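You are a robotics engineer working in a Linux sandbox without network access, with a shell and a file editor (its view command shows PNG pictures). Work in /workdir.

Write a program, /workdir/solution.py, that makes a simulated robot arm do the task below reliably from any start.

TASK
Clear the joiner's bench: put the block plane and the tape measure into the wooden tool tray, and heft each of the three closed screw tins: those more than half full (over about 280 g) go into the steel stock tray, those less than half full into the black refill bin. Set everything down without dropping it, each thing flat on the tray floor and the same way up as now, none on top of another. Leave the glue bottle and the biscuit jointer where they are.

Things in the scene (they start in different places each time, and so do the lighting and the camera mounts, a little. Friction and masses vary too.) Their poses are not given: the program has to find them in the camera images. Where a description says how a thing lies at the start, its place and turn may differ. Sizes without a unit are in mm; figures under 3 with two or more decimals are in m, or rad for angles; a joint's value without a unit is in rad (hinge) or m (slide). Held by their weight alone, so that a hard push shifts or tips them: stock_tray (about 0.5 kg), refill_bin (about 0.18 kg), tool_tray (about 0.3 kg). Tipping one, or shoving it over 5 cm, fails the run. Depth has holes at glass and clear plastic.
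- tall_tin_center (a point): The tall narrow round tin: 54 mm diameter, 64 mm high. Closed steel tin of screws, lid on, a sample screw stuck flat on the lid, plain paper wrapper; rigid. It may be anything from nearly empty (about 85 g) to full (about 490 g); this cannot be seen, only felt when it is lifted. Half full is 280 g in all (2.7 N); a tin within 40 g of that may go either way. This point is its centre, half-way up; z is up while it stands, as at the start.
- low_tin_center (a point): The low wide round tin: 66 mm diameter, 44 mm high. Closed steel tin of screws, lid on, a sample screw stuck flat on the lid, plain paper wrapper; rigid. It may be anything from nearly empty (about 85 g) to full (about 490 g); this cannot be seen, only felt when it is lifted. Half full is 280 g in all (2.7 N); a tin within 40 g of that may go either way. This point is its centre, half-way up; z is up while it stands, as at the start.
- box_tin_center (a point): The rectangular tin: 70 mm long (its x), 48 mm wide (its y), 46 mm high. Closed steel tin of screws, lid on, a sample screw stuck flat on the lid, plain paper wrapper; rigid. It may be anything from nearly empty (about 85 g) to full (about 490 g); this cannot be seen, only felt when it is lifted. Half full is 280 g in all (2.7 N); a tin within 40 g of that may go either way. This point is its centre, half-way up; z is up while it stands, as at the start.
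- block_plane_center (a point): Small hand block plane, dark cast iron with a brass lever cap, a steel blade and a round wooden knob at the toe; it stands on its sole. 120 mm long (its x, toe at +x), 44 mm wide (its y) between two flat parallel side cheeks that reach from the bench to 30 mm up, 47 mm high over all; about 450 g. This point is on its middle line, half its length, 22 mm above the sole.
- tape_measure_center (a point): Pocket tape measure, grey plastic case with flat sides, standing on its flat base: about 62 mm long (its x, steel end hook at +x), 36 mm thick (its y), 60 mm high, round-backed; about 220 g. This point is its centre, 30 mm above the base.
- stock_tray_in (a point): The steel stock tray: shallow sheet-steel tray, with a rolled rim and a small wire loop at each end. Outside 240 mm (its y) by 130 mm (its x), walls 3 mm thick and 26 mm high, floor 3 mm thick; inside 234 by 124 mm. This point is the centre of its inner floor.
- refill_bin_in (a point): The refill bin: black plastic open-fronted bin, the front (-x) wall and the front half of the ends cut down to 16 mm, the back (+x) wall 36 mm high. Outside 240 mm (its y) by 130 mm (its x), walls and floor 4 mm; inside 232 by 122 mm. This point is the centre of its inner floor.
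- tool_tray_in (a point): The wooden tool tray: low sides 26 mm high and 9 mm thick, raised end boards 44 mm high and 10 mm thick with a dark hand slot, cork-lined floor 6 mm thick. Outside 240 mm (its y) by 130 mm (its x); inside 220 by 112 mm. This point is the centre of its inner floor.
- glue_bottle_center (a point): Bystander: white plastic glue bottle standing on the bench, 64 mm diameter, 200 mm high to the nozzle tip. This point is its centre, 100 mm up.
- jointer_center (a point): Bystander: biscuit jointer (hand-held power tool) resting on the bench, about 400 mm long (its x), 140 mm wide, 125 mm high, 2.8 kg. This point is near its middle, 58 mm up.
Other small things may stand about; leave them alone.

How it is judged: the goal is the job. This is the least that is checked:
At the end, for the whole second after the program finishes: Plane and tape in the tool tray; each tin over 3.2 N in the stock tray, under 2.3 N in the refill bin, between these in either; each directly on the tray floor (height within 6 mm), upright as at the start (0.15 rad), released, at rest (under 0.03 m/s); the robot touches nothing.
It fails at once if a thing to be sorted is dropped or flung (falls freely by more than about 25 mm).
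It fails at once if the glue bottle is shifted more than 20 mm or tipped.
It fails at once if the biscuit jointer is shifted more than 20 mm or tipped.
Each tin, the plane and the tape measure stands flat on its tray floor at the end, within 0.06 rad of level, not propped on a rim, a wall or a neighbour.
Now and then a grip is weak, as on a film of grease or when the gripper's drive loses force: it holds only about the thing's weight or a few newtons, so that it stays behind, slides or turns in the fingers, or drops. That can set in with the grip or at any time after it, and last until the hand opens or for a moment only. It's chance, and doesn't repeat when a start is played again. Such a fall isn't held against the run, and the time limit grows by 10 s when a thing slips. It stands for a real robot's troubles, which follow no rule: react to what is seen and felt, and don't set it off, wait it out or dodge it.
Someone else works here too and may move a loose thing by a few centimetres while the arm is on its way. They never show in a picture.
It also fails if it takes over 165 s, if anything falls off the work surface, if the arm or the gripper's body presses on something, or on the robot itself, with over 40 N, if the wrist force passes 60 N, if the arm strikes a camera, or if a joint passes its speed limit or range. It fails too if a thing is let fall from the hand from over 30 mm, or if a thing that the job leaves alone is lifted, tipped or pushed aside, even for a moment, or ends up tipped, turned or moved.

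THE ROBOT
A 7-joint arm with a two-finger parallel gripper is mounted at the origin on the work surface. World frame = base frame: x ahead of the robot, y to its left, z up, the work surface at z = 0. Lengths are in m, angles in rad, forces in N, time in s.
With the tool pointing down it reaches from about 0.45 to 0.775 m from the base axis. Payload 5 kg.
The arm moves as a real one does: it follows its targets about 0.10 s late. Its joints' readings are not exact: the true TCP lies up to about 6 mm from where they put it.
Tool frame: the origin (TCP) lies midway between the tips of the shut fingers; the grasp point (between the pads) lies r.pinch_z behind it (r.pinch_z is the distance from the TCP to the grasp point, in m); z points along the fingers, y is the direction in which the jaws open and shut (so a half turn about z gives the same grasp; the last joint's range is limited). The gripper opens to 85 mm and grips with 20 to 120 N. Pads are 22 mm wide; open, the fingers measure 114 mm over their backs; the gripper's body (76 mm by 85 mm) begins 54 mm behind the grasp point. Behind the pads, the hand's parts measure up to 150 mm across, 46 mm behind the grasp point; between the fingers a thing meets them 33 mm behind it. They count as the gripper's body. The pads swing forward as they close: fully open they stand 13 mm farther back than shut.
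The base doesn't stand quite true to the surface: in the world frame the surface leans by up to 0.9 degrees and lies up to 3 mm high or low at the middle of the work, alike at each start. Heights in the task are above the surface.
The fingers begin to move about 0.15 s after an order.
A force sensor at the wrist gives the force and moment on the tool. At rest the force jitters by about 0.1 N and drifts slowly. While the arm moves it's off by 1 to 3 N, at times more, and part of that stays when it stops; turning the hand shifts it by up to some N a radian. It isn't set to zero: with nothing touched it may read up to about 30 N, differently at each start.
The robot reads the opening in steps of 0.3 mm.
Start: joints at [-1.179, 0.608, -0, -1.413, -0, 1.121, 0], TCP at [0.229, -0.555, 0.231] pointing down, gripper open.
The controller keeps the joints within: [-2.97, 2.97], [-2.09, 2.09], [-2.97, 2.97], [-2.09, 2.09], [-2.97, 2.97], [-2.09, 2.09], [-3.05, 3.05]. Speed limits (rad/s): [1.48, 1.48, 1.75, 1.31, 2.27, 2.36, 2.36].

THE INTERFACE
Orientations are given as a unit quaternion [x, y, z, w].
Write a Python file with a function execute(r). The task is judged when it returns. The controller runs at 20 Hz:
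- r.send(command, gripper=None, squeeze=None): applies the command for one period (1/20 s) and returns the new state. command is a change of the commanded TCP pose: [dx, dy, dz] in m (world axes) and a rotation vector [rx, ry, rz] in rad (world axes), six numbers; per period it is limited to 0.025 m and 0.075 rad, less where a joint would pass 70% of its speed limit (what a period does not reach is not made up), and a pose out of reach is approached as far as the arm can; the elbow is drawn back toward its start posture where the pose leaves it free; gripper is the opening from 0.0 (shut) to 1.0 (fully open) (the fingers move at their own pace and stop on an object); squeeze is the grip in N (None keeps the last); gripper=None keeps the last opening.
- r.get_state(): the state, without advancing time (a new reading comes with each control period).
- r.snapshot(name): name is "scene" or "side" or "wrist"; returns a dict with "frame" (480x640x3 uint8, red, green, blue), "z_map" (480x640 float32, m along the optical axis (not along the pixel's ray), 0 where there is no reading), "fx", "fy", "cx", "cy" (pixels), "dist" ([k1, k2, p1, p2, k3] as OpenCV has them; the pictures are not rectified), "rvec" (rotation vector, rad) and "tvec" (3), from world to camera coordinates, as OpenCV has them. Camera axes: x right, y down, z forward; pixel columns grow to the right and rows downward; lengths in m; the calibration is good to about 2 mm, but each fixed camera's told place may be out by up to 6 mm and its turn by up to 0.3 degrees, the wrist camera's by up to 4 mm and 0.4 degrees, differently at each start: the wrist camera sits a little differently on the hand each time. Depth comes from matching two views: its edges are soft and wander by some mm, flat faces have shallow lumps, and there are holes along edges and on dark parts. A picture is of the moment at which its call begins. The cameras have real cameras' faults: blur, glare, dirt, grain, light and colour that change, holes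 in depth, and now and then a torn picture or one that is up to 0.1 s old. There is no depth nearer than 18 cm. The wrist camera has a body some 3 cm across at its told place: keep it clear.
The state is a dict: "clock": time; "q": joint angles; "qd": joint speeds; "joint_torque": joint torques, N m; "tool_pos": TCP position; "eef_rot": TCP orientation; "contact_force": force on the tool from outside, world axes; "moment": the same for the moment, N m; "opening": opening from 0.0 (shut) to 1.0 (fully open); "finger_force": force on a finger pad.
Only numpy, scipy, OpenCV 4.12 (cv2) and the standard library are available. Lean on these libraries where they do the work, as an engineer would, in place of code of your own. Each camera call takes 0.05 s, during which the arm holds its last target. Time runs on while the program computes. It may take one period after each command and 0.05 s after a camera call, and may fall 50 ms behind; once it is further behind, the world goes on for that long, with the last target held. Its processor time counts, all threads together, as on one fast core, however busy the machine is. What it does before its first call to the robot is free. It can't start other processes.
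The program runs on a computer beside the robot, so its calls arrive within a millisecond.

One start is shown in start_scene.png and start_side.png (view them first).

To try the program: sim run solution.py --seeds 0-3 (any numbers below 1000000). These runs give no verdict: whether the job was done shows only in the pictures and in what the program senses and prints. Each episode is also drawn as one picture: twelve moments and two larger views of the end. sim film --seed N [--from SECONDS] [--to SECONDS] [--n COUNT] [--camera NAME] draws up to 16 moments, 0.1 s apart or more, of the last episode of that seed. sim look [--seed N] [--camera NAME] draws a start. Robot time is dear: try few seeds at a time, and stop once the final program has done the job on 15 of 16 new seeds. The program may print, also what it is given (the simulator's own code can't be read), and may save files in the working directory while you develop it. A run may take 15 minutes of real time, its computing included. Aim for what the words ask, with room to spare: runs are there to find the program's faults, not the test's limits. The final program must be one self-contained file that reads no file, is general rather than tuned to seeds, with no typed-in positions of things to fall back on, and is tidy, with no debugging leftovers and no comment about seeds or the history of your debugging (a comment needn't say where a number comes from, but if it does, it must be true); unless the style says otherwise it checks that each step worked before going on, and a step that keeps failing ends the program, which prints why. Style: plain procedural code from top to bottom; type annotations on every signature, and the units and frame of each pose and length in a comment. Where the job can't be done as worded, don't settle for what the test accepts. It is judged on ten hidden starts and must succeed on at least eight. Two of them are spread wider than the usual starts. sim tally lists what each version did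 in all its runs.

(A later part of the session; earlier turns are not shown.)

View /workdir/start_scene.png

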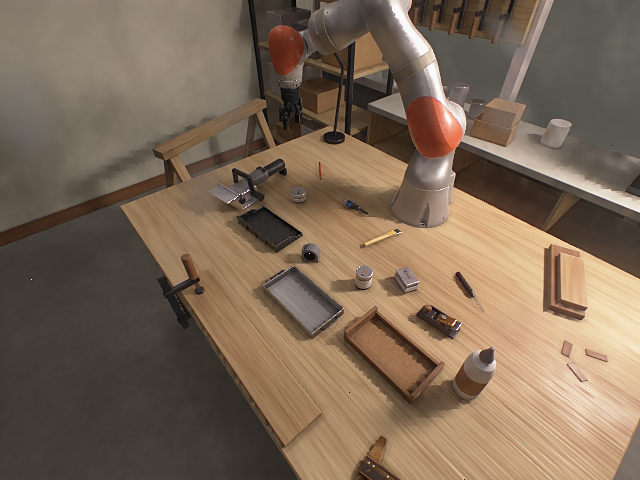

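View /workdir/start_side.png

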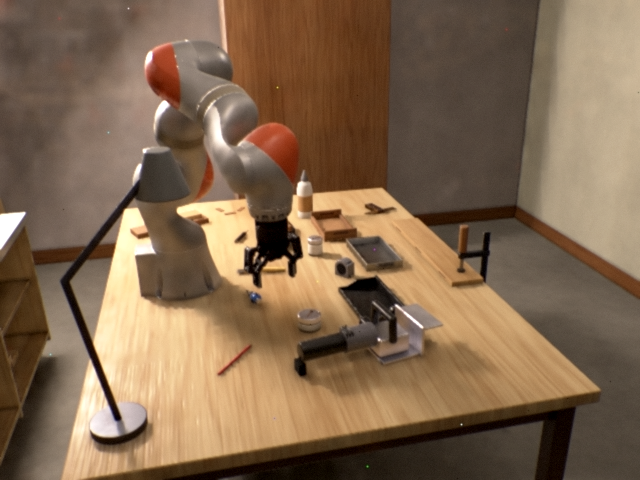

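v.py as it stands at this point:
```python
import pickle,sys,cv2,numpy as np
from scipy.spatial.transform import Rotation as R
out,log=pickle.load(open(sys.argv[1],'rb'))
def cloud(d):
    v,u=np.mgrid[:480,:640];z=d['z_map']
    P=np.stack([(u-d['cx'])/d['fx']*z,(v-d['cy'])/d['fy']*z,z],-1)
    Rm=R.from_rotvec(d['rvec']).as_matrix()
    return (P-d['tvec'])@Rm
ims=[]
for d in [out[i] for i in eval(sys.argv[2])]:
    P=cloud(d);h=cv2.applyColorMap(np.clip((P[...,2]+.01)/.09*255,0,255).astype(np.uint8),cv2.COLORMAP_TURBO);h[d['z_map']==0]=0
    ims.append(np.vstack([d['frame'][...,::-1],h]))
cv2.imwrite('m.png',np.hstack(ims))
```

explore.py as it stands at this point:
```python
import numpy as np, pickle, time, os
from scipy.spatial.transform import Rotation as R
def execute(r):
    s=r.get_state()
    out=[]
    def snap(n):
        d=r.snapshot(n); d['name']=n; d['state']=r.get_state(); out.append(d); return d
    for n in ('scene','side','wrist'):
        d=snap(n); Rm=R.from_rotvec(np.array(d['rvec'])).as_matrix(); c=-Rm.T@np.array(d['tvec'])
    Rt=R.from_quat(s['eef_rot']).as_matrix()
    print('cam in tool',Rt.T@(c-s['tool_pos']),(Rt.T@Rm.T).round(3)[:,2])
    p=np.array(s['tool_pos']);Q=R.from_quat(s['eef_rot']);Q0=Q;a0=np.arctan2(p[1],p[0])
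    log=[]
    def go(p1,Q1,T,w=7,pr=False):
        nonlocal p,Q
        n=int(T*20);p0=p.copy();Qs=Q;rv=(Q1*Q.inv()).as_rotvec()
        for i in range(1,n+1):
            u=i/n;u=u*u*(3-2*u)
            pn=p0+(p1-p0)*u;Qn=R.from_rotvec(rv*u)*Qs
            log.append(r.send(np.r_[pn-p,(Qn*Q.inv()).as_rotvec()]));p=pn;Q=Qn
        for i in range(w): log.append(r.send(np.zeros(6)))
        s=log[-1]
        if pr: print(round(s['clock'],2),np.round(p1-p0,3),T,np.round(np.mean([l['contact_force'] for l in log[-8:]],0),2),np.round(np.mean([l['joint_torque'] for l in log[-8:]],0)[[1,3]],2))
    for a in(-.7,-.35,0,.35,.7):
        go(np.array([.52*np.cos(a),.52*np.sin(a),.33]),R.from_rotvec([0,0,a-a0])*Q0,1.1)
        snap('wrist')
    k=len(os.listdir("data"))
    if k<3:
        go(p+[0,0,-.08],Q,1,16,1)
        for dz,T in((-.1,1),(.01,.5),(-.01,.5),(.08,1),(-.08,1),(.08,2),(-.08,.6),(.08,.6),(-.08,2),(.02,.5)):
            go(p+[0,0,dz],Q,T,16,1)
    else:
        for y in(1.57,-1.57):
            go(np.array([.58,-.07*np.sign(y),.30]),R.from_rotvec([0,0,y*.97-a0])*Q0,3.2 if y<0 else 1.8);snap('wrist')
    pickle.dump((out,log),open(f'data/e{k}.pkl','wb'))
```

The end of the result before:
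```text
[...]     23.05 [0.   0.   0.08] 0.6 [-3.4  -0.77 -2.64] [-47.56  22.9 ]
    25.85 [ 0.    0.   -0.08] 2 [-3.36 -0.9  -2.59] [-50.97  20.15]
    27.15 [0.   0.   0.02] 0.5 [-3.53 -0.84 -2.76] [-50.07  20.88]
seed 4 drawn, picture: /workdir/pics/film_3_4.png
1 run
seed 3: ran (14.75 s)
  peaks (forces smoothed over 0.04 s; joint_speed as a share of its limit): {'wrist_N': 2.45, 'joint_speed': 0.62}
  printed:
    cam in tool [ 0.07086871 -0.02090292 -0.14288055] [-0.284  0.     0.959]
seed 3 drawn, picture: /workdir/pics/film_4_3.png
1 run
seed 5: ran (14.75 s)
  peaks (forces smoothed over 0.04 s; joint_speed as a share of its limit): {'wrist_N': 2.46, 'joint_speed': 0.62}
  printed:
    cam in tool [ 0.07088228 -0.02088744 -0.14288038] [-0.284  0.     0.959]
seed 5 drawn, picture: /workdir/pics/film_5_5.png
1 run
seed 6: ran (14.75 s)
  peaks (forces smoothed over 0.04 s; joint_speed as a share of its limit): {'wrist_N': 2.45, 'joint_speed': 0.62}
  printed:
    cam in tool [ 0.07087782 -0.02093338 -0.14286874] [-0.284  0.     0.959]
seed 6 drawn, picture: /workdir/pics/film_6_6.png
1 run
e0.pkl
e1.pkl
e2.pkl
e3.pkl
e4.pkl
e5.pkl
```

```bash
cd /workdir; cat > plot.py <<'E'
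import cv2,numpy as np
def plot(series,fn,W=1800,H=220):
    rows=[]
    for name,y in series:
        y=np.asarray(y,float);im=np.full((H,W,3),255,np.uint8);lo,hi=y.min(),y.max()+1e-9
        pts=np.c_[np.linspace(0,W-1,len(y)),(H-10)-(y-lo)/(hi-lo)*(H-20)].astype(np.int32)
        cv2.polylines(im,[pts],False,(0,0,0),1);cv2.putText(im,f'{name} {lo:.3f}..{hi:.3f}',(5,20),0,.6,(0,0,255),1);im[-1]=128;rows.append(im)
    cv2.imwrite(fn,np.vstack(rows))
E
python3 -c "
from plot import *;import pickle
S=[]
for k in(1,2):
    o,l=pickle.load(open(f'data/e{k}.pkl','rb'))
    S+=[('z',[s['tool_pos'][2] for s in l]),('fz',[s['contact_force'][2] for s in l])]
S+=[('t2',[s['joint_torque'][1] for s in l])]
print(np.std([s['joint_torque'] for s in l[-8:]],0),np.std([s['moment'] for s in l[-8:]],0))
plot(S,'m1.png')"
python3 v.py data/e4.pkl [5,8,9]
```

View /workdir/m1.png

View /workdir/m.png

```text
[0.04764493 0.0499347  0.05725447 0.04743576 0.03299007 0.04158988
 0.03357987] [0.00348813 0.00472707 0.00317751]
```

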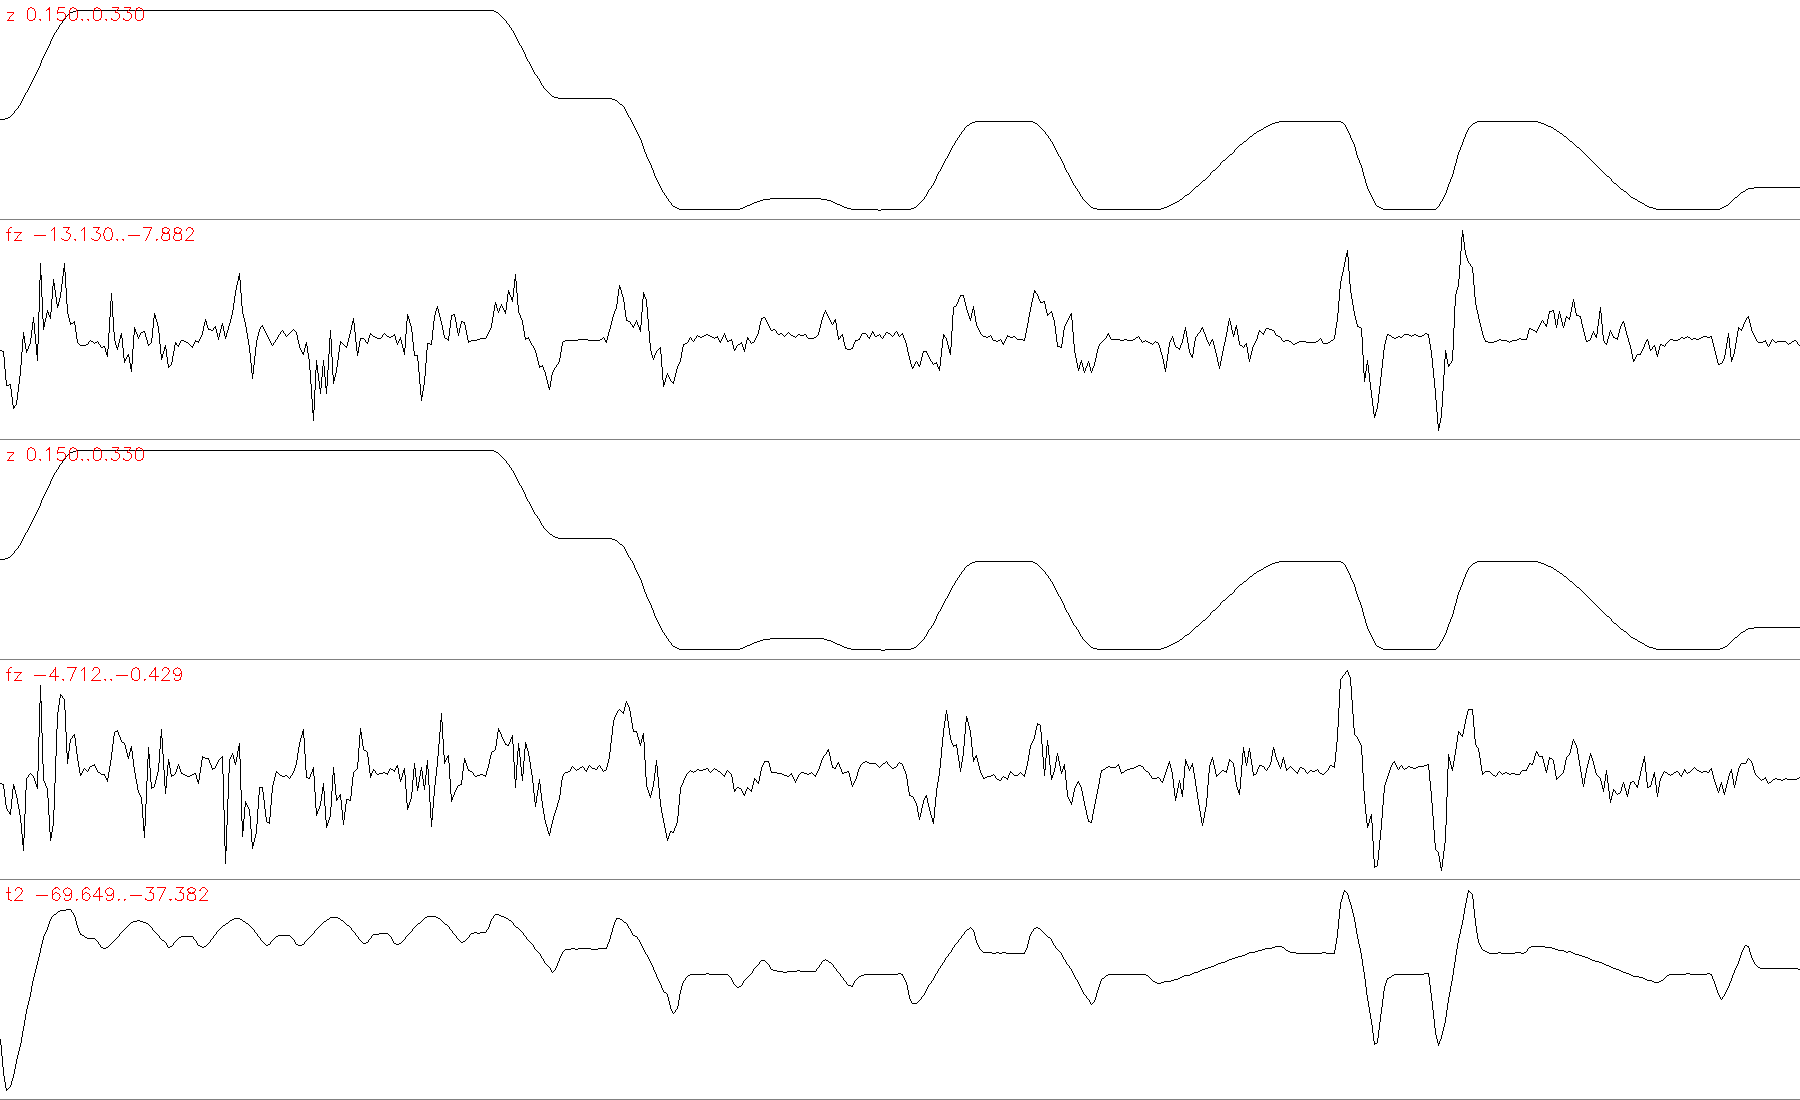

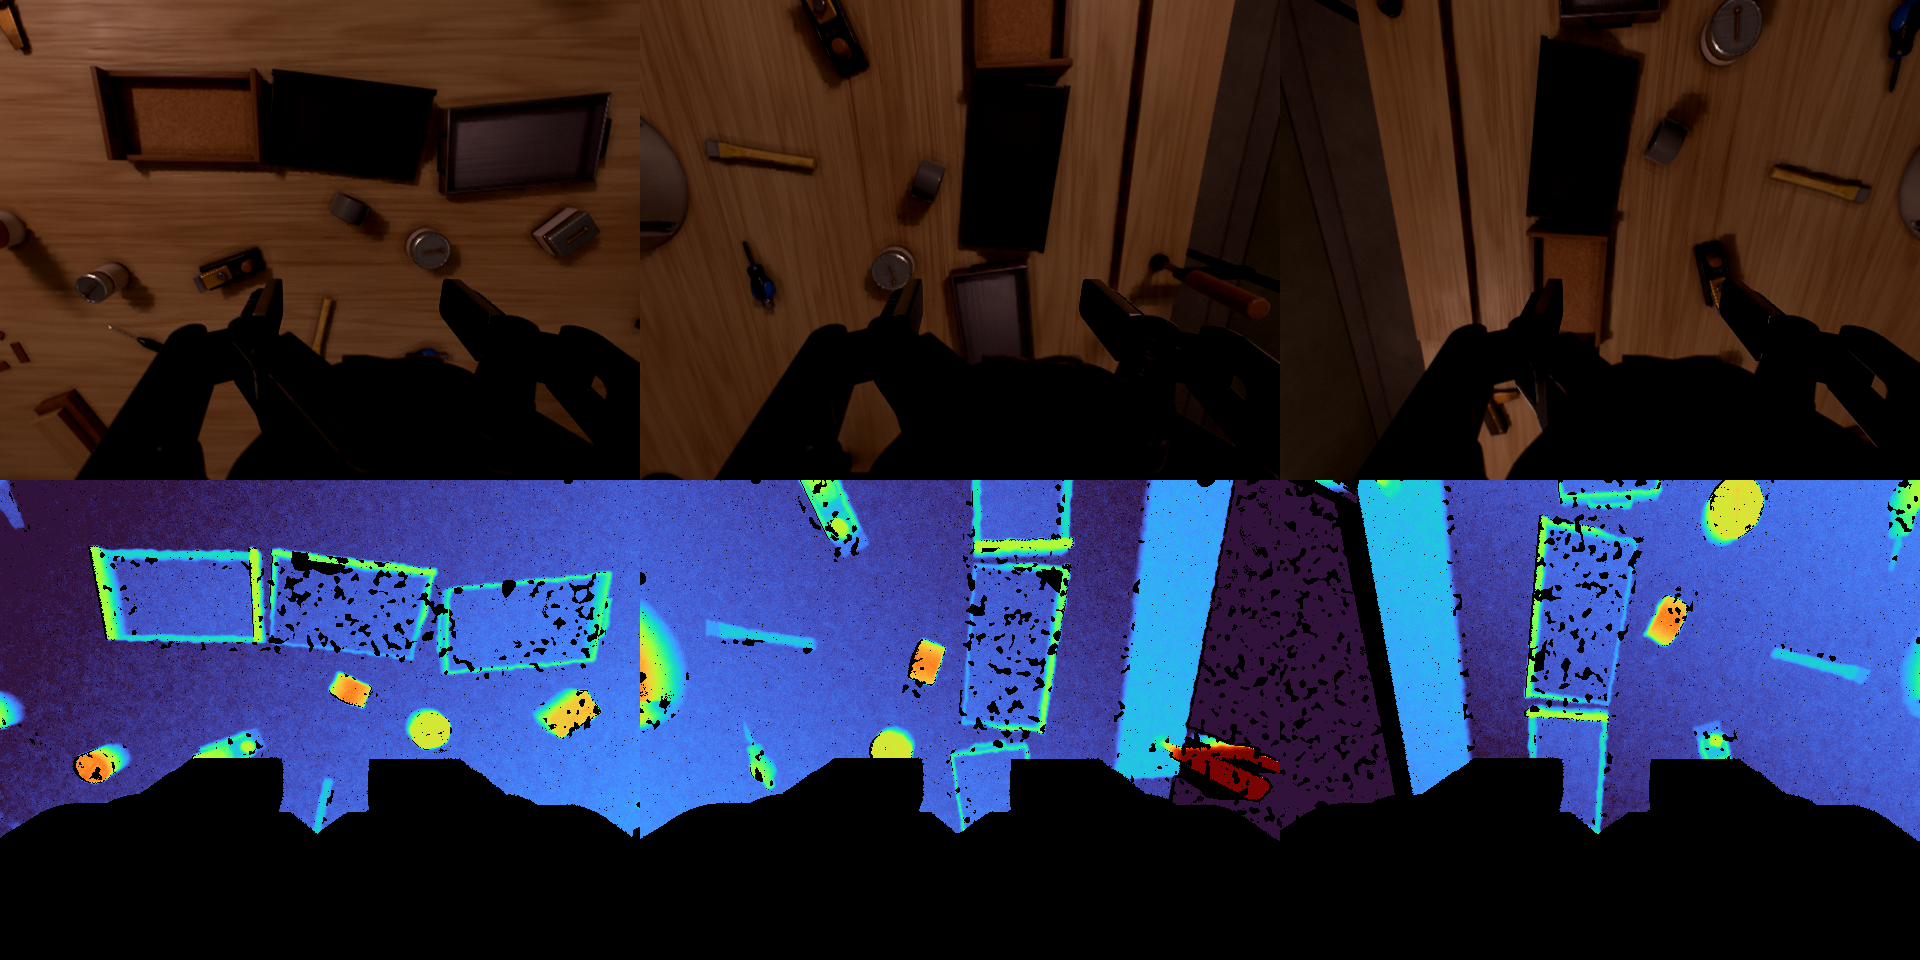

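```bash
cd /workdir; cat > f.py <<'E'
import pickle,cv2,numpy as np
rows=[]
for k in range(6):
    o,l=pickle.load(open(f'data/e{k}.pkl','rb'))
    W=[d for d in o if d['name']=='wrist']
    m=np.all([d['z_map']==0 for d in W],0)
    g=np.median([d['frame'] for d in W],0)
    a=np.clip(g*3,0,255).astype(np.uint8)[250:350,230:530,::-1]
    a=cv2.resize(a,None,fx=3,fy=3,interpolation=0);mm=cv2.resize(m[250:350,230:530].astype(np.uint8),None,fx=3,fy=3,interpolation=0)
    c,_=cv2.findContours(mm,cv2.RETR_LIST,1);cv2.drawContours(a,c,-1,(0,255,0),1);rows.append(a)
    t=np.argmax(m[250:,230:260].mean(1)>.5)+250;t2=np.argmax(m[250:,400:440].mean(1)>.5)+250
    print(k,t,t2,[ (np.flatnonzero(np.diff(m[t+j].astype(int)))).tolist() for j in(1,4,10,20)])
cv2.imwrite('m.png',np.vstack([np.hstack(rows[i:i+2]) for i in(0,2,4)]))
E
python3 f.py
```

View /workdir/m.png

```text
0 288 288 [[188, 274, 370, 454], [185, 274, 369, 457], [176, 275, 369, 465], [160, 275, 368, 479]]
1 289 290 [[191, 192, 196, 280, 376, 458], [193, 281, 375, 461], [185, 281, 375, 467], [168, 282, 374, 483]]
2 281 280 [[197, 280, 375, 457], [193, 280, 374, 461], [185, 280, 373, 469], [169, 281, 373, 483]]
3 286 285 [[192, 279, 376, 461], [188, 279, 375, 465], [180, 279, 374, 473], [166, 280, 374, 487]]
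4 278 279 [[197, 281, 377, 459], [193, 281, 377, 463], [185, 282, 376, 470], [169, 282, 375, 486]]
5 288 287 [[193, 281, 377, 465], [188, 281, 377, 469], [181, 281, 377, 477], [165, 282, 376, 491]]
```

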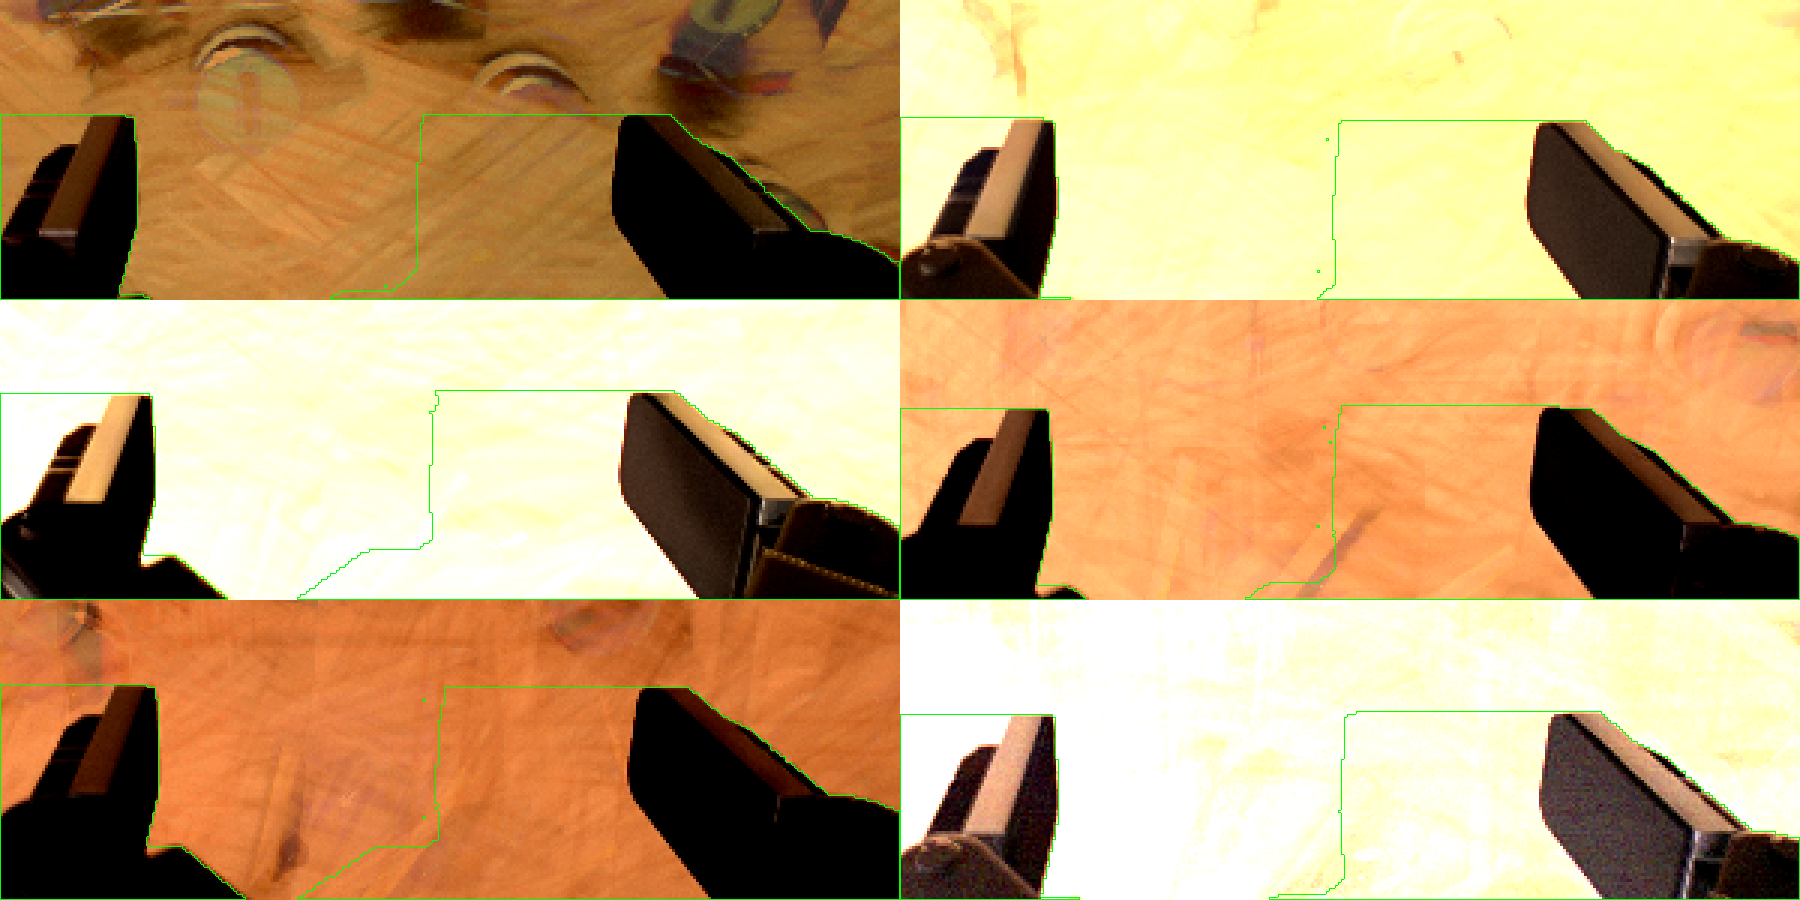

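```bash
cd /workdir; cat > h.py <<'E'
import pickle,cv2,numpy as np
from scipy.spatial.transform import Rotation as R
def cloud(d):
    v,u=np.mgrid[:480,:640];z=d['z_map']
    P=np.stack([(u-d['cx'])/d['fx']*z,(v-d['cy'])/d['fy']*z,z],-1)
    Rm=R.from_rotvec(d['rvec']).as_matrix()
    ok=z>0
    return ((P-d['tvec'])@Rm)[ok],d['frame'][ok]
def level(P):
    Q=P[::20];Q=Q[(abs(Q[:,2])<.02)&(Q[:,0]<.8)];A=np.c_[Q[:,:2],np.ones(len(Q))];k=np.ones(len(Q),bool)
    for t in(.01,.005,.003,.002,.002,.002):
        c=np.linalg.lstsq(A[k],Q[k,2],rcond=None)[0];k=abs(A@c-Q[:,2])<t
    P=P.copy();P[:,2]-=P[:,:2]@c[:2]+c[2];return P,c
def hm(P,res=.002):
    i=((P[:,:2]-[.25,-.65])/res).astype(int);S=(int(.65/res),int(1.3/res));k=(i>=0).all(1)&(i<S).all(1)
    H=np.full(S,-1.);np.maximum.at(H,(i[k,0],i[k,1]),P[k,2]);return H
def col(H):
    h=cv2.applyColorMap(np.clip((H+.005)/.08*255,0,255).astype(np.uint8),cv2.COLORMAP_TURBO);h[H<-.5]=0;return h
if __name__=='__main__':
  ims=[]
  for k in range(6):
    o,l=pickle.load(open(f'data/e{k}.pkl','rb'))
    W=[d for d in o[3:]]
    Hs=[]
    for d in W:
        P,c=level(cloud(d)[0]);Hs.append(hm(P));print(k,np.round([c[0],c[1],c@[.58,0,1]],4))
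    A=np.array(Hs if k==0 else Hs[:5]);A[A<-.5]=np.nan
    ims.append(col(np.nan_to_num(np.nanmedian(A,0),nan=-1)))
    if k>2:
        a,b=[np.clip(h,0,.07) for h in Hs[5:]];m=(Hs[5]>-.5)&(Hs[6]>-.5);m[:,:270]=0;m[:,380:]=0;m[:80]=0;m[260:]=0
        from scipy.optimize import minimize
        from scipy.ndimage import shift,gaussian_filter as g
        a,b=[g(x*(H>-.5),1.5)/(g((H>-.5)*1.,1.5)+1e-6) for x,H in((a,Hs[5]),(b,Hs[6]))]
        s=minimize(lambda s:np.abs(a-shift(b,s,order=1))[m].sum(),[.3,.3],method='Powell').x
        print('half shift mm',s, R.from_quat(W[5]['state']['eef_rot']).as_matrix()[:2,:2].round(1).tolist())
  cv2.imwrite('m.png',np.vstack([np.hstack(ims[i:i+3]) for i in(0,3)]))
E
python3 h.py 2>/dev/null
```

View /workdir/m.png

```text
0 [-0.0111 -0.0057 -0.002 ]
0 [-0.011  -0.0057 -0.002 ]
0 [-0.0129 -0.0076 -0.0031]
0 [-0.013  -0.0076 -0.0031]
0 [-0.0139 -0.0102 -0.0037]
0 [-0.0139 -0.0102 -0.0038]
0 [-0.0139 -0.013  -0.0038]
0 [-0.0139 -0.013  -0.0038]
0 [-0.0132 -0.016  -0.0032]
0 [-0.0129 -0.0157 -0.0033]
1 [-0.0124 -0.0106 -0.0041]
1 [-0.0123 -0.0126 -0.0041]
1 [-0.012  -0.0144 -0.0038]
1 [-0.0108 -0.0159 -0.0031]
1 [-0.009  -0.017  -0.0021]
2 [-0.0111 -0.0054 -0.0042]
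2 [-0.0127 -0.0072 -0.0052]
2 [-0.0138 -0.0098 -0.006 ]
2 [-0.0143 -0.0126 -0.0061]
2 [-0.0138 -0.0152 -0.0057]
3 [-0.0102 -0.0042  0.0009]
3 [-0.0124 -0.0056 -0.0004]
3 [-0.0141 -0.0079 -0.0014]
3 [-0.0147 -0.0108 -0.0019]
3 [-0.0147 -0.0138 -0.0018]
3 [-0.0141 -0.0137 -0.0013]
3 [-0.0075 -0.0115 -0.0009]
half shift mm [-0.19292989 -1.30528007] [[0.0, 1.0], [1.0, -0.0]]
4 [-0.0108 -0.0083 -0.0027]
4 [-0.0112 -0.0102 -0.0033]
4 [-0.0119 -0.0118 -0.0035]
4 [-0.0117 -0.0138 -0.0032]
4 [-0.011  -0.0156 -0.0026]
4 [-0.0104 -0.0128 -0.0035]
4 [-0.0112 -0.0141 -0.0031]
half shift mm [1.48805309 1.68396529] [[0.0, 1.0], [1.0, -0.0]]
5 [-0.0111 -0.0045  0.0022]
5 [-0.0128 -0.0064  0.0009]
5 [-0.0143 -0.0089  0.    ]
5 [-0.0148 -0.0117 -0.0002]
5 [-0.0142 -0.0146  0.0001]
5 [-0.0132 -0.014   0.0001]
5 [-0.0082 -0.0112  0.0006]
half shift mm [ 0.82297675 -1.79466291] [[0.0, 1.0], [1.0, -0.0]]
```

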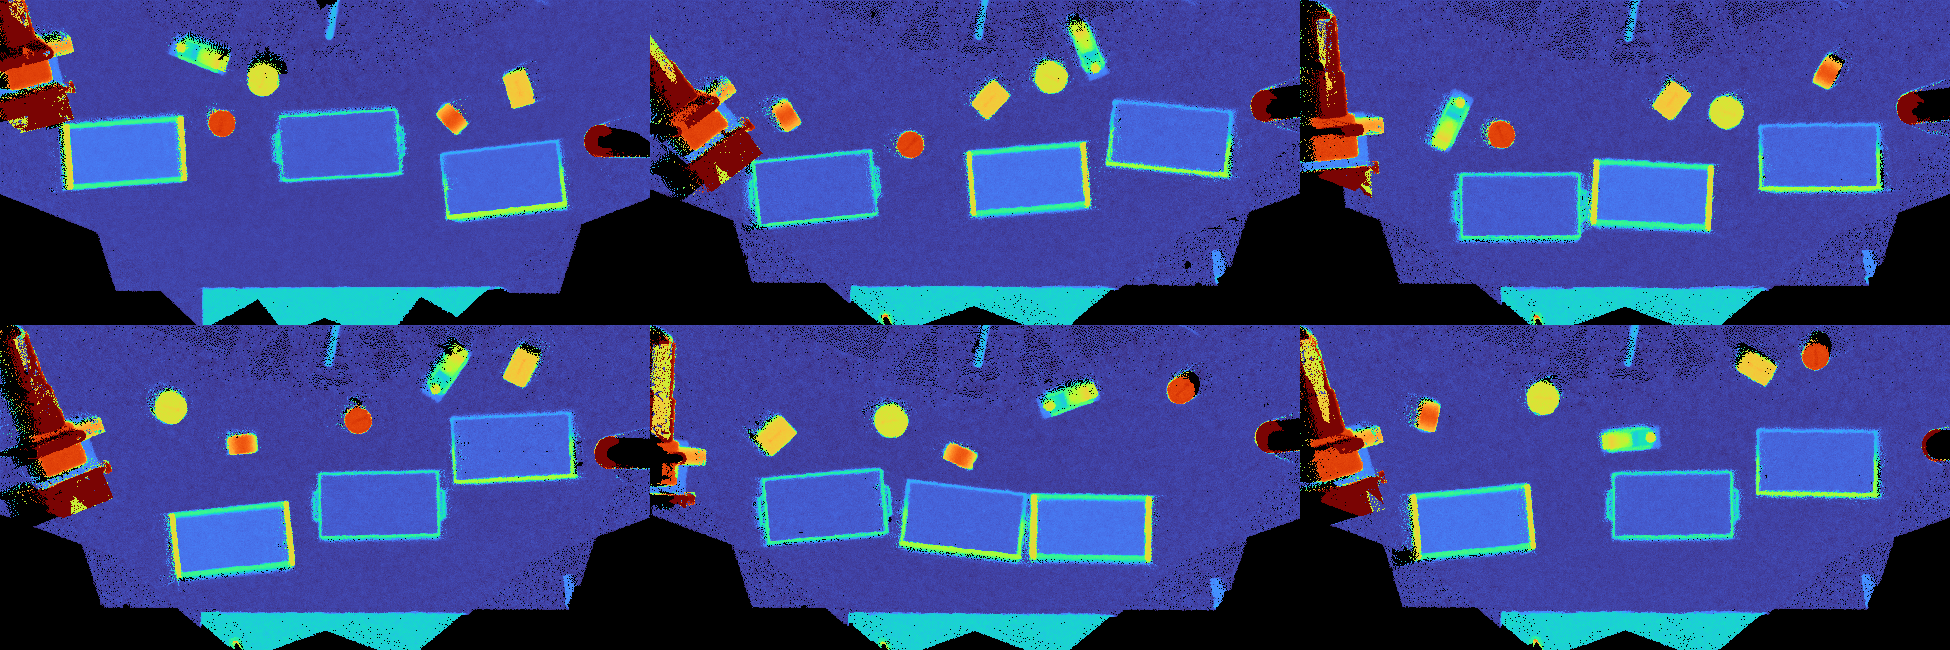

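```bash
cd /workdir; cat > g.py <<'E'
from h import *
np.set_printoptions(linewidth=250)
o,l=pickle.load(open('data/e5.pkl','rb'))
def crop(k,c):
    o,l=pickle.load(open(f'data/e{k}.pkl','rb'))
    A=np.array([hm(level(cloud(d)[0])[0]) for d in o[3:8]]);A[A<-.5]=np.nan
    H=np.nan_to_num(np.nanmedian(A,0))
    n,lab=cv2.connectedComponents((H>.007).astype(np.uint8));m=lab==lab[c[1],c[0]]
    (x,y),(w,h),a=cv2.minAreaRect(np.argwhere(m)[:,::-1].astype(np.float32))
    if w<h:a+=90
    M=cv2.getRotationMatrix2D((x,y),a,1);M[:,2]+=[40-x,20-y]
    C=cv2.warpAffine(H,M,(81,41));print(w*2,h*2);print((C[4:37:2,4:77:2]*1000).round().astype(int))
    return cv2.resize(col(C),None,fx=8,fy=8,interpolation=0)
I=[crop(5,(330,114)),crop(4,(420,73)),crop(3,(242,119)),crop(4,(310,131))]
cv2.imwrite('m.png',np.vstack([np.hstack(I[:2]),np.hstack(I[2:])]))
E
python3 g.py 2>/dev/null
```

```text
52.13995361328125 120.0014877319336
[[ 0  0  0  0  0  0  0  0  0  0  0  0  1  1  0  0  0  1  0  1  0  1  1  1  0  0  0  0  0  0  0  1  0  0  0  0  0]
 [ 1  1  1  1  1  1  0  1  0  1  0  3  1  0  1  1  1  1  2  1  1  1  0  2  0  0  0  0  0  0  1  4  0  1  0  0  0]
 [ 0  0  0  1  7  4  6  7 17 16 14 22 25 23 19 19 12 10 16 16 14 12 10  8  6 13 17 14 11  7  3  6  1  0  1  1  0]
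 [ 0  1  2  5  8  9  8 19 25 26 26 26 25 26 27 27 27 26 27 28 28 28 29 27 25 29 30 30 29 25 12  8  5  1  0  0  0]
 [ 0  0  1  6  8  9 11 22 24 24 23 24 23 24 22 21 22 24 28 30 30 32 32 35 37 35 39 42 39 36 27 31  6  1  0  0  0]
 [ 0  0  0  6  8 10 18 28 31 22 21 21 21 21 19 18 21 29 31 33 35 36 38 39 41 42 44 44 43 40 39 39 20  6  0  1  0]
 [ 0  1  0  6  8 24 41 42 42 39 22 21 21 21 19 17 19 29 32 37 38 38 38 40 42 43 44 44 43 40 39 39 22  4  1 -1  0]
 [ 0 -1  0  7  9 28 43 43 43 42 30 21 21 22 19 18 20 29 32 39 40 39 39 40 41 42 43 45 44 40 40 39 17  2  2  0  1]
 [ 1  0  0  6 10 32 42 43 43 41 27 21 22 21 18 17 18 30 34 39 40 39 39 40 41 43 44 45 44 38 40 39 12  2  1  0  0]
 [ 0  0  1  7  9 21 41 42 42 37 21 21 21 20 18 18 20 29 33 37 38 38 38 40 41 43 43 44 43 39 39 39  9  6  0  0  0]
 [ 1  0  0  7 10 14 22 35 36 26 22 22 22 21 18 18 20 28 31 34 36 36 37 38 40 41 43 44 42 39 39 40 14  4  6  0  0]
 [ 0  0  2  6  9  9 15 21 23 22 22 21 21 20 19 20 21 24 29 31 32 32 34 35 36 35 39 40 38 34 38 36 14  8  1  0  0]
 [ 0  0  5  7  8 11  7 15 25 25 25 24 26 25 24 26 26 27 27 27 27 25 29 30 31 31 30 30 31 28 29 20 10  4  1  0 -1]
 [ 0  1  0  3  4  6  0  3  8 17 21 22 16 25 24 27 20  7 23 21 25 23 16 23 18 25 24 21 21 11 11  6  3  0  1  0 -1]
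 [ 0  1  0  1  0  2  1  3  0  3  7  4  6 13 11  3  2  9  8  8  5  8  5  6  5  6  7  7  6  3  4  6  1  2  0  0  1]
 [ 0  0  1  0  0  0  1  1  1  1  1  1  5  3  2  2  1  1  2  3  1  3  1  2  3  2  2  2  1  1  0  1  1  1  0  0  0]
 [ 0  0  0  0  0  1  0  0  0  1  1  1  0  0  0  0  0  0  0  0  0  0  1  0  1  0  0  0  0  0  0  0 -1  0  0  0  0]]
53.68798065185547 122.57640838623047
[[ 0  0  1  1  0  0 -1  0  0  1  0  0 -1  0  1  0  0  1  0  0  0  0  0  0  0  0  1 -1  0  0  0  1  1  1  0  1  0]
 [ 0  0  0  0  1  1  0 -1  0  3  1  0  1  0  1  1  0  1  2  2  0  1  1  1  2  8  2  2  1  1  1  1  1  0  1  0  0]
 [ 0  0  0  3  6  7 12 26 28 29 28 27 28 26 22 28 27 28 25 26 26 28 28 28 28 25 29 29 27 19  9  8  6  2  1  0  1]
 [ 0  0  0  4  8 19 24 25 27 27 32 31 30 29 30 28 21 27 27 27 26 25 24 26 27 22 26 24 25 16  9  8  8  5  1  0  1]
 [ 0  2  1 11 38 38 34 41 44 44 42 41 39 38 36 34 33 31 24 26 22 19 20 20 21 20 22 23 23 12 10  9  9  6  3  0  0]
 [ 0  1  2 15 40 40 39 42 45 44 44 42 41 38 36 36 35 33 31 28 18 17 18 21 21 21 27 35 40 39 27 15  9  7  1  0  0]
 [ 0  0 -1 16 40 39 30 41 44 45 43 42 40 39 39 39 39 37 31 28 18 17 18 21 22 26 37 42 43 42 39 13  9  7  2  0  1]
 [ 0  0  2 14 40 39 21 11 44 44 43 42 40 37 39 40 39 38 31 25 19 17 18 21 21 24 40 42 43 42 41 32  8  6  2 -1  1]
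 [ 0  1  0  7 41  5 38 41 45 44 43 43 40 39 32 39 39 36 31 26 18 17 18 21 21 24 37 40 42 43 40 34 15  8  0  0  1]
 [ 0  2  1  1 40 39 39 42 45 44 42 41 40 37 37 23 36 11 31 26 18 17 19 21 22 25 32 36 23 30 25 20  9  9  1  1  2]
 [ 1  2  4  3 35 39 37 39 14 41 42 40 39 27 36 32 33 28 29 26 18 17 18 20 22 24 26 19 24 29 16 14  9  5  1  1  1]
 [ 0  1  2  1 27 31 24 28 26 35 34 25 32  8 33 33 23 21 28 26 22 25 22 24 27 24 23 24 19 18 17  9 10  7  1  0  2]
 [ 1  1  0  1  3 19  2 12 23 22  1 15 11 22 22 15 29 29 26  5 26 26 25 26 27 27 27 27 25 11  8  9  5  6  2  1  1]
 [ 1  0  0  0  1  2  4  0 17  0 21 19 21  7 17  6  0  2 10 21 12 14 20 14 17  1 20 21  5  4  4  6  3  1  0  0  0]
 [ 1  0 -1 -1 -1  3  0  6  3  3  0  8  8 15 13  0  5  0 10  0  0  0  5  5  2 11  3 11  4  7  0  0  1  1 -1  0 -1]
 [ 0  0  1  2  1  1  3  1  0  0  0  3  3  7  0  3  1  1  5  6  7  5  3  2  4  3  3  2  4  2  1  0  0  1  1 -1  1]
 [ 0  0  1  0  0  1  1  0  0  0 -1  1  0  1  2  1  0  3  1  1  3  2  0  2  2  1  2  1  1  1  1  0  1  1  1  0 -1]]
48.0 64.0
[[ 0  0  0  0  0  0 -1  0 -1 -1  1  1  0  1  0  0  1  0  0  0  1  0  0  0  0  1  0  0  0  1  0  1  0  0  0  0  1]
 [ 1  0  0  0  0 -1  0  0 -1 -1  0  0 -1  0  0  0  0  0  0  0  0  2  1  0  2  0 -1  1  0  0  0  1  0  0  0  0 -1]
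 [ 0  0  0  0  0 -1  0  0  1  0  0  0  1  0  1  1  1  0  9 32  4 44 38 40  5 10  2  1 -1 -1  1 -1  0  0 -1  1  0]
 [-1 -1  0  0 -1  1  1  0  1  0  0 15 40 41 48 56 58 58 59 59 58 55 50 50 48  4 -2  0  1  1 -1  1  1 -1  0  0 -1]
 [ 1  1  0  0  0  0  1  0  1  1 24 43 51 54 58 58 60 59 60 58 57 55 50 50 45  9  3  0 -1  0  0  1  1  0  0  0  0]
 [ 0  0  0  0  0  1  0  0  0  0 31 45 50 55 56 58 59 62 60 59 58 56 55 51 50 47 -1 19  0  0  0  2  0  1  1  0 -1]
 [ 0 -1  0  0 -1 -1  0  0  1  0 33 42 49 53 57 58 59 61 60 60 57 57 54 52 51 37  1  0  2  1  0  0  0  0  0  1  1]
 [ 0  1  0  0  2  0  0 -1  0  0 24 44 48 53 56 58 59 60 59 59 58 56 55 52 50 33  5 -1  2 -1  0  1  0  0  0  0  0]
 [ 0  0  0  0  0  0  0  0  0  1 21 43 47 54 57 59 59 60 60 59 59 58 54 53 50 41  1  0  0 -1  0  0  0  0  1  0  0]
 [-1  0  0  1 -1 -1  0  0  1  0 18 42 50 53 56 58 59 60 59 59 58 57 55 52 52 33  4  0  0  1  0  2  0  0  1  1  1]
 [ 0 -1  0  1  0  0  0 -1 -1  1 15 39 48 53 56 57 59 58 60 59 59 56 55 52 51 14  2  2 -1 -1  1  0  0 -1  0  1  0]
 [ 0  0  0  0  1  0 -1  0  1  1  0 33 45 53 55 57 57 54 57 55  0 53 50  0 22 19  0  1  0  0  1  1  1  0  0  0  0]
 [ 0 -1  0 -1  0  0  1  0  1  0  2 14 17 46 30 46 46 50 34 23 -2 33  1  0 17  0  2 -1  1  0  1  1  0  0  0  1  0]
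 [ 0  0  0  0  0  1 -1  0  0  2  1  6  0  5  3  0  1  1 18  0  0  0  0  9 15  6  1 -1  1  2  0  2 -1 -1  0  0  0]
 [-1  0 -1  0  0 -1  0  1  1  0  1  1  1  1  7  1  0 17 -1  6 10  1  2  4 -1  1  0  0  0  2  2  0 -1  0  0  0  0]
 [ 0  1  0  0  0  0 -1  0  0  1  0  1  1  1  3  4  0 -2  0  0  0  1  1  1  0  1  0  1  1  1  0 -1  0  1  1  0  0]
 [ 0 -1  0  1  1  0 -1  1  0  1  1  0  0  0  1  1  1  1  0 -1  0  0  0  0  1  0 -1  0  1  0  0 -1  1  0  0 -1  0]]
69.76531982421875 42.93250274658203
[[ 0  0  0 -1 -1  0  0  0  0  0  0  0  0  0  0  0  1  1  1  1  1  0  0  1  0  0  0  0  0  0  1  0  0  0  0  0  0]
 [ 0  0  0  0  0  0  0  0  0  0  0  0  0  1  0  0  1  0  1  2  0  0 -1  0 -1  0  0  0  0  0  0  0  0  0  0  0  0]
 [ 0  0  0  1  0  0  0  1  1  1  0  0  1  0  1  1  4  0  0  1  0  0  1  1  0  0 -1 -1 -1  0  0  1  0  0  0  1  0]
 [ 0  0  0  0  1  0  1  1  1  1  1  1  1 -2  0  1 18  0  0 19 29 10  7 11  3 11  0 -2 -1  0  0  0  0  0  1  0  0]
 [ 0  0  0  0  0  0  0  0  1  1  3  4 18 26 47 49 45 43 44 55 53 52 52 48 46 37 10  0 -1  0  0  0  0  0  1  1  0]
 [ 0  0  0  0  0  0  0  0  0  0  2 39 44 52 54 56 58 58 60 59 58 58 55 53 49 45 21  0 -1 -1  0  0  0  0  0  1  0]
 [ 1  1  0  1  1  1  0  0  0  2 16 46 50 52 55 56 58 59 60 60 59 58 56 53 49 44 21 -1  0  0  0  1  0  0  1  0  0]
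 [ 0  0  0 -1  0  0  1  1  1  2 18 47 50 52 55 57 58 59 59 60 59 58 55 54 51 44 25  0  0 -1  0  0  0  0  0  0  0]
 [ 0  0  0  0  0  0 -1  1 -1  2 17 47 49 53 55 56 58 59 59 59 59 58 55 53 50 45  6  0  0  0  0  0 -1  1  1  0  0]
 [ 0  0  0  1 -1 -1  0  0  0  7 14 48 49 51 55 56 58 59 60 59 59 57 56 53 50 46  2  1  0  0  0  0  0  0  0  0  1]
 [ 0  0  0  0  1  0  0 -1  1  4 21 43 49 52 54 56 58 59 60 60 59 57 56 54 50 45 38  1  0  0  0  0  0  0  0  0  0]
 [ 0 -1  0  0  0  3  0 -1  0 -1  6 43 48 51 54 56 57 59 59 59 59 58 56 54 50 44 36  2 -1  0  1  0  1  0 -1  1  0]
 [ 0  1  0  1  1  0  0  0  0  0  1 42 49 52 53 55 56 59 59 59 58 55 54 52 46 32 19  1  1  0  0  0  0  0  0  0  0]
 [ 1  0  0  0  0  0 -1  0  0  0  6 23 36 39 39 36 33 33 15 49 42 28 31  6  2  5  1  0  0  0  0  0  0  0  0  0  0]
 [ 0  1  0  0  1  0  0  0  0  1  1  1  0 -1  0  0  0  0  0  0  0  0  1  0  1  1  0  0  1  1  1  0  0  0  0  0  0]
 [ 0  0 -1  0  1  0  1  0  1  0 -1  0  0  1  0  1  0  0  0 -1  0  0  0  0  0  0  0  0  1  0 -1  0  0  0  0  0  0]
 [ 0  0  0  0  0  0  0  0  0  0  0  1  0  0  0  1  0  1  0  0  1  1  0  0  0  1  0  1 -1  0  0  0 -1  0  0  0  0]]
```

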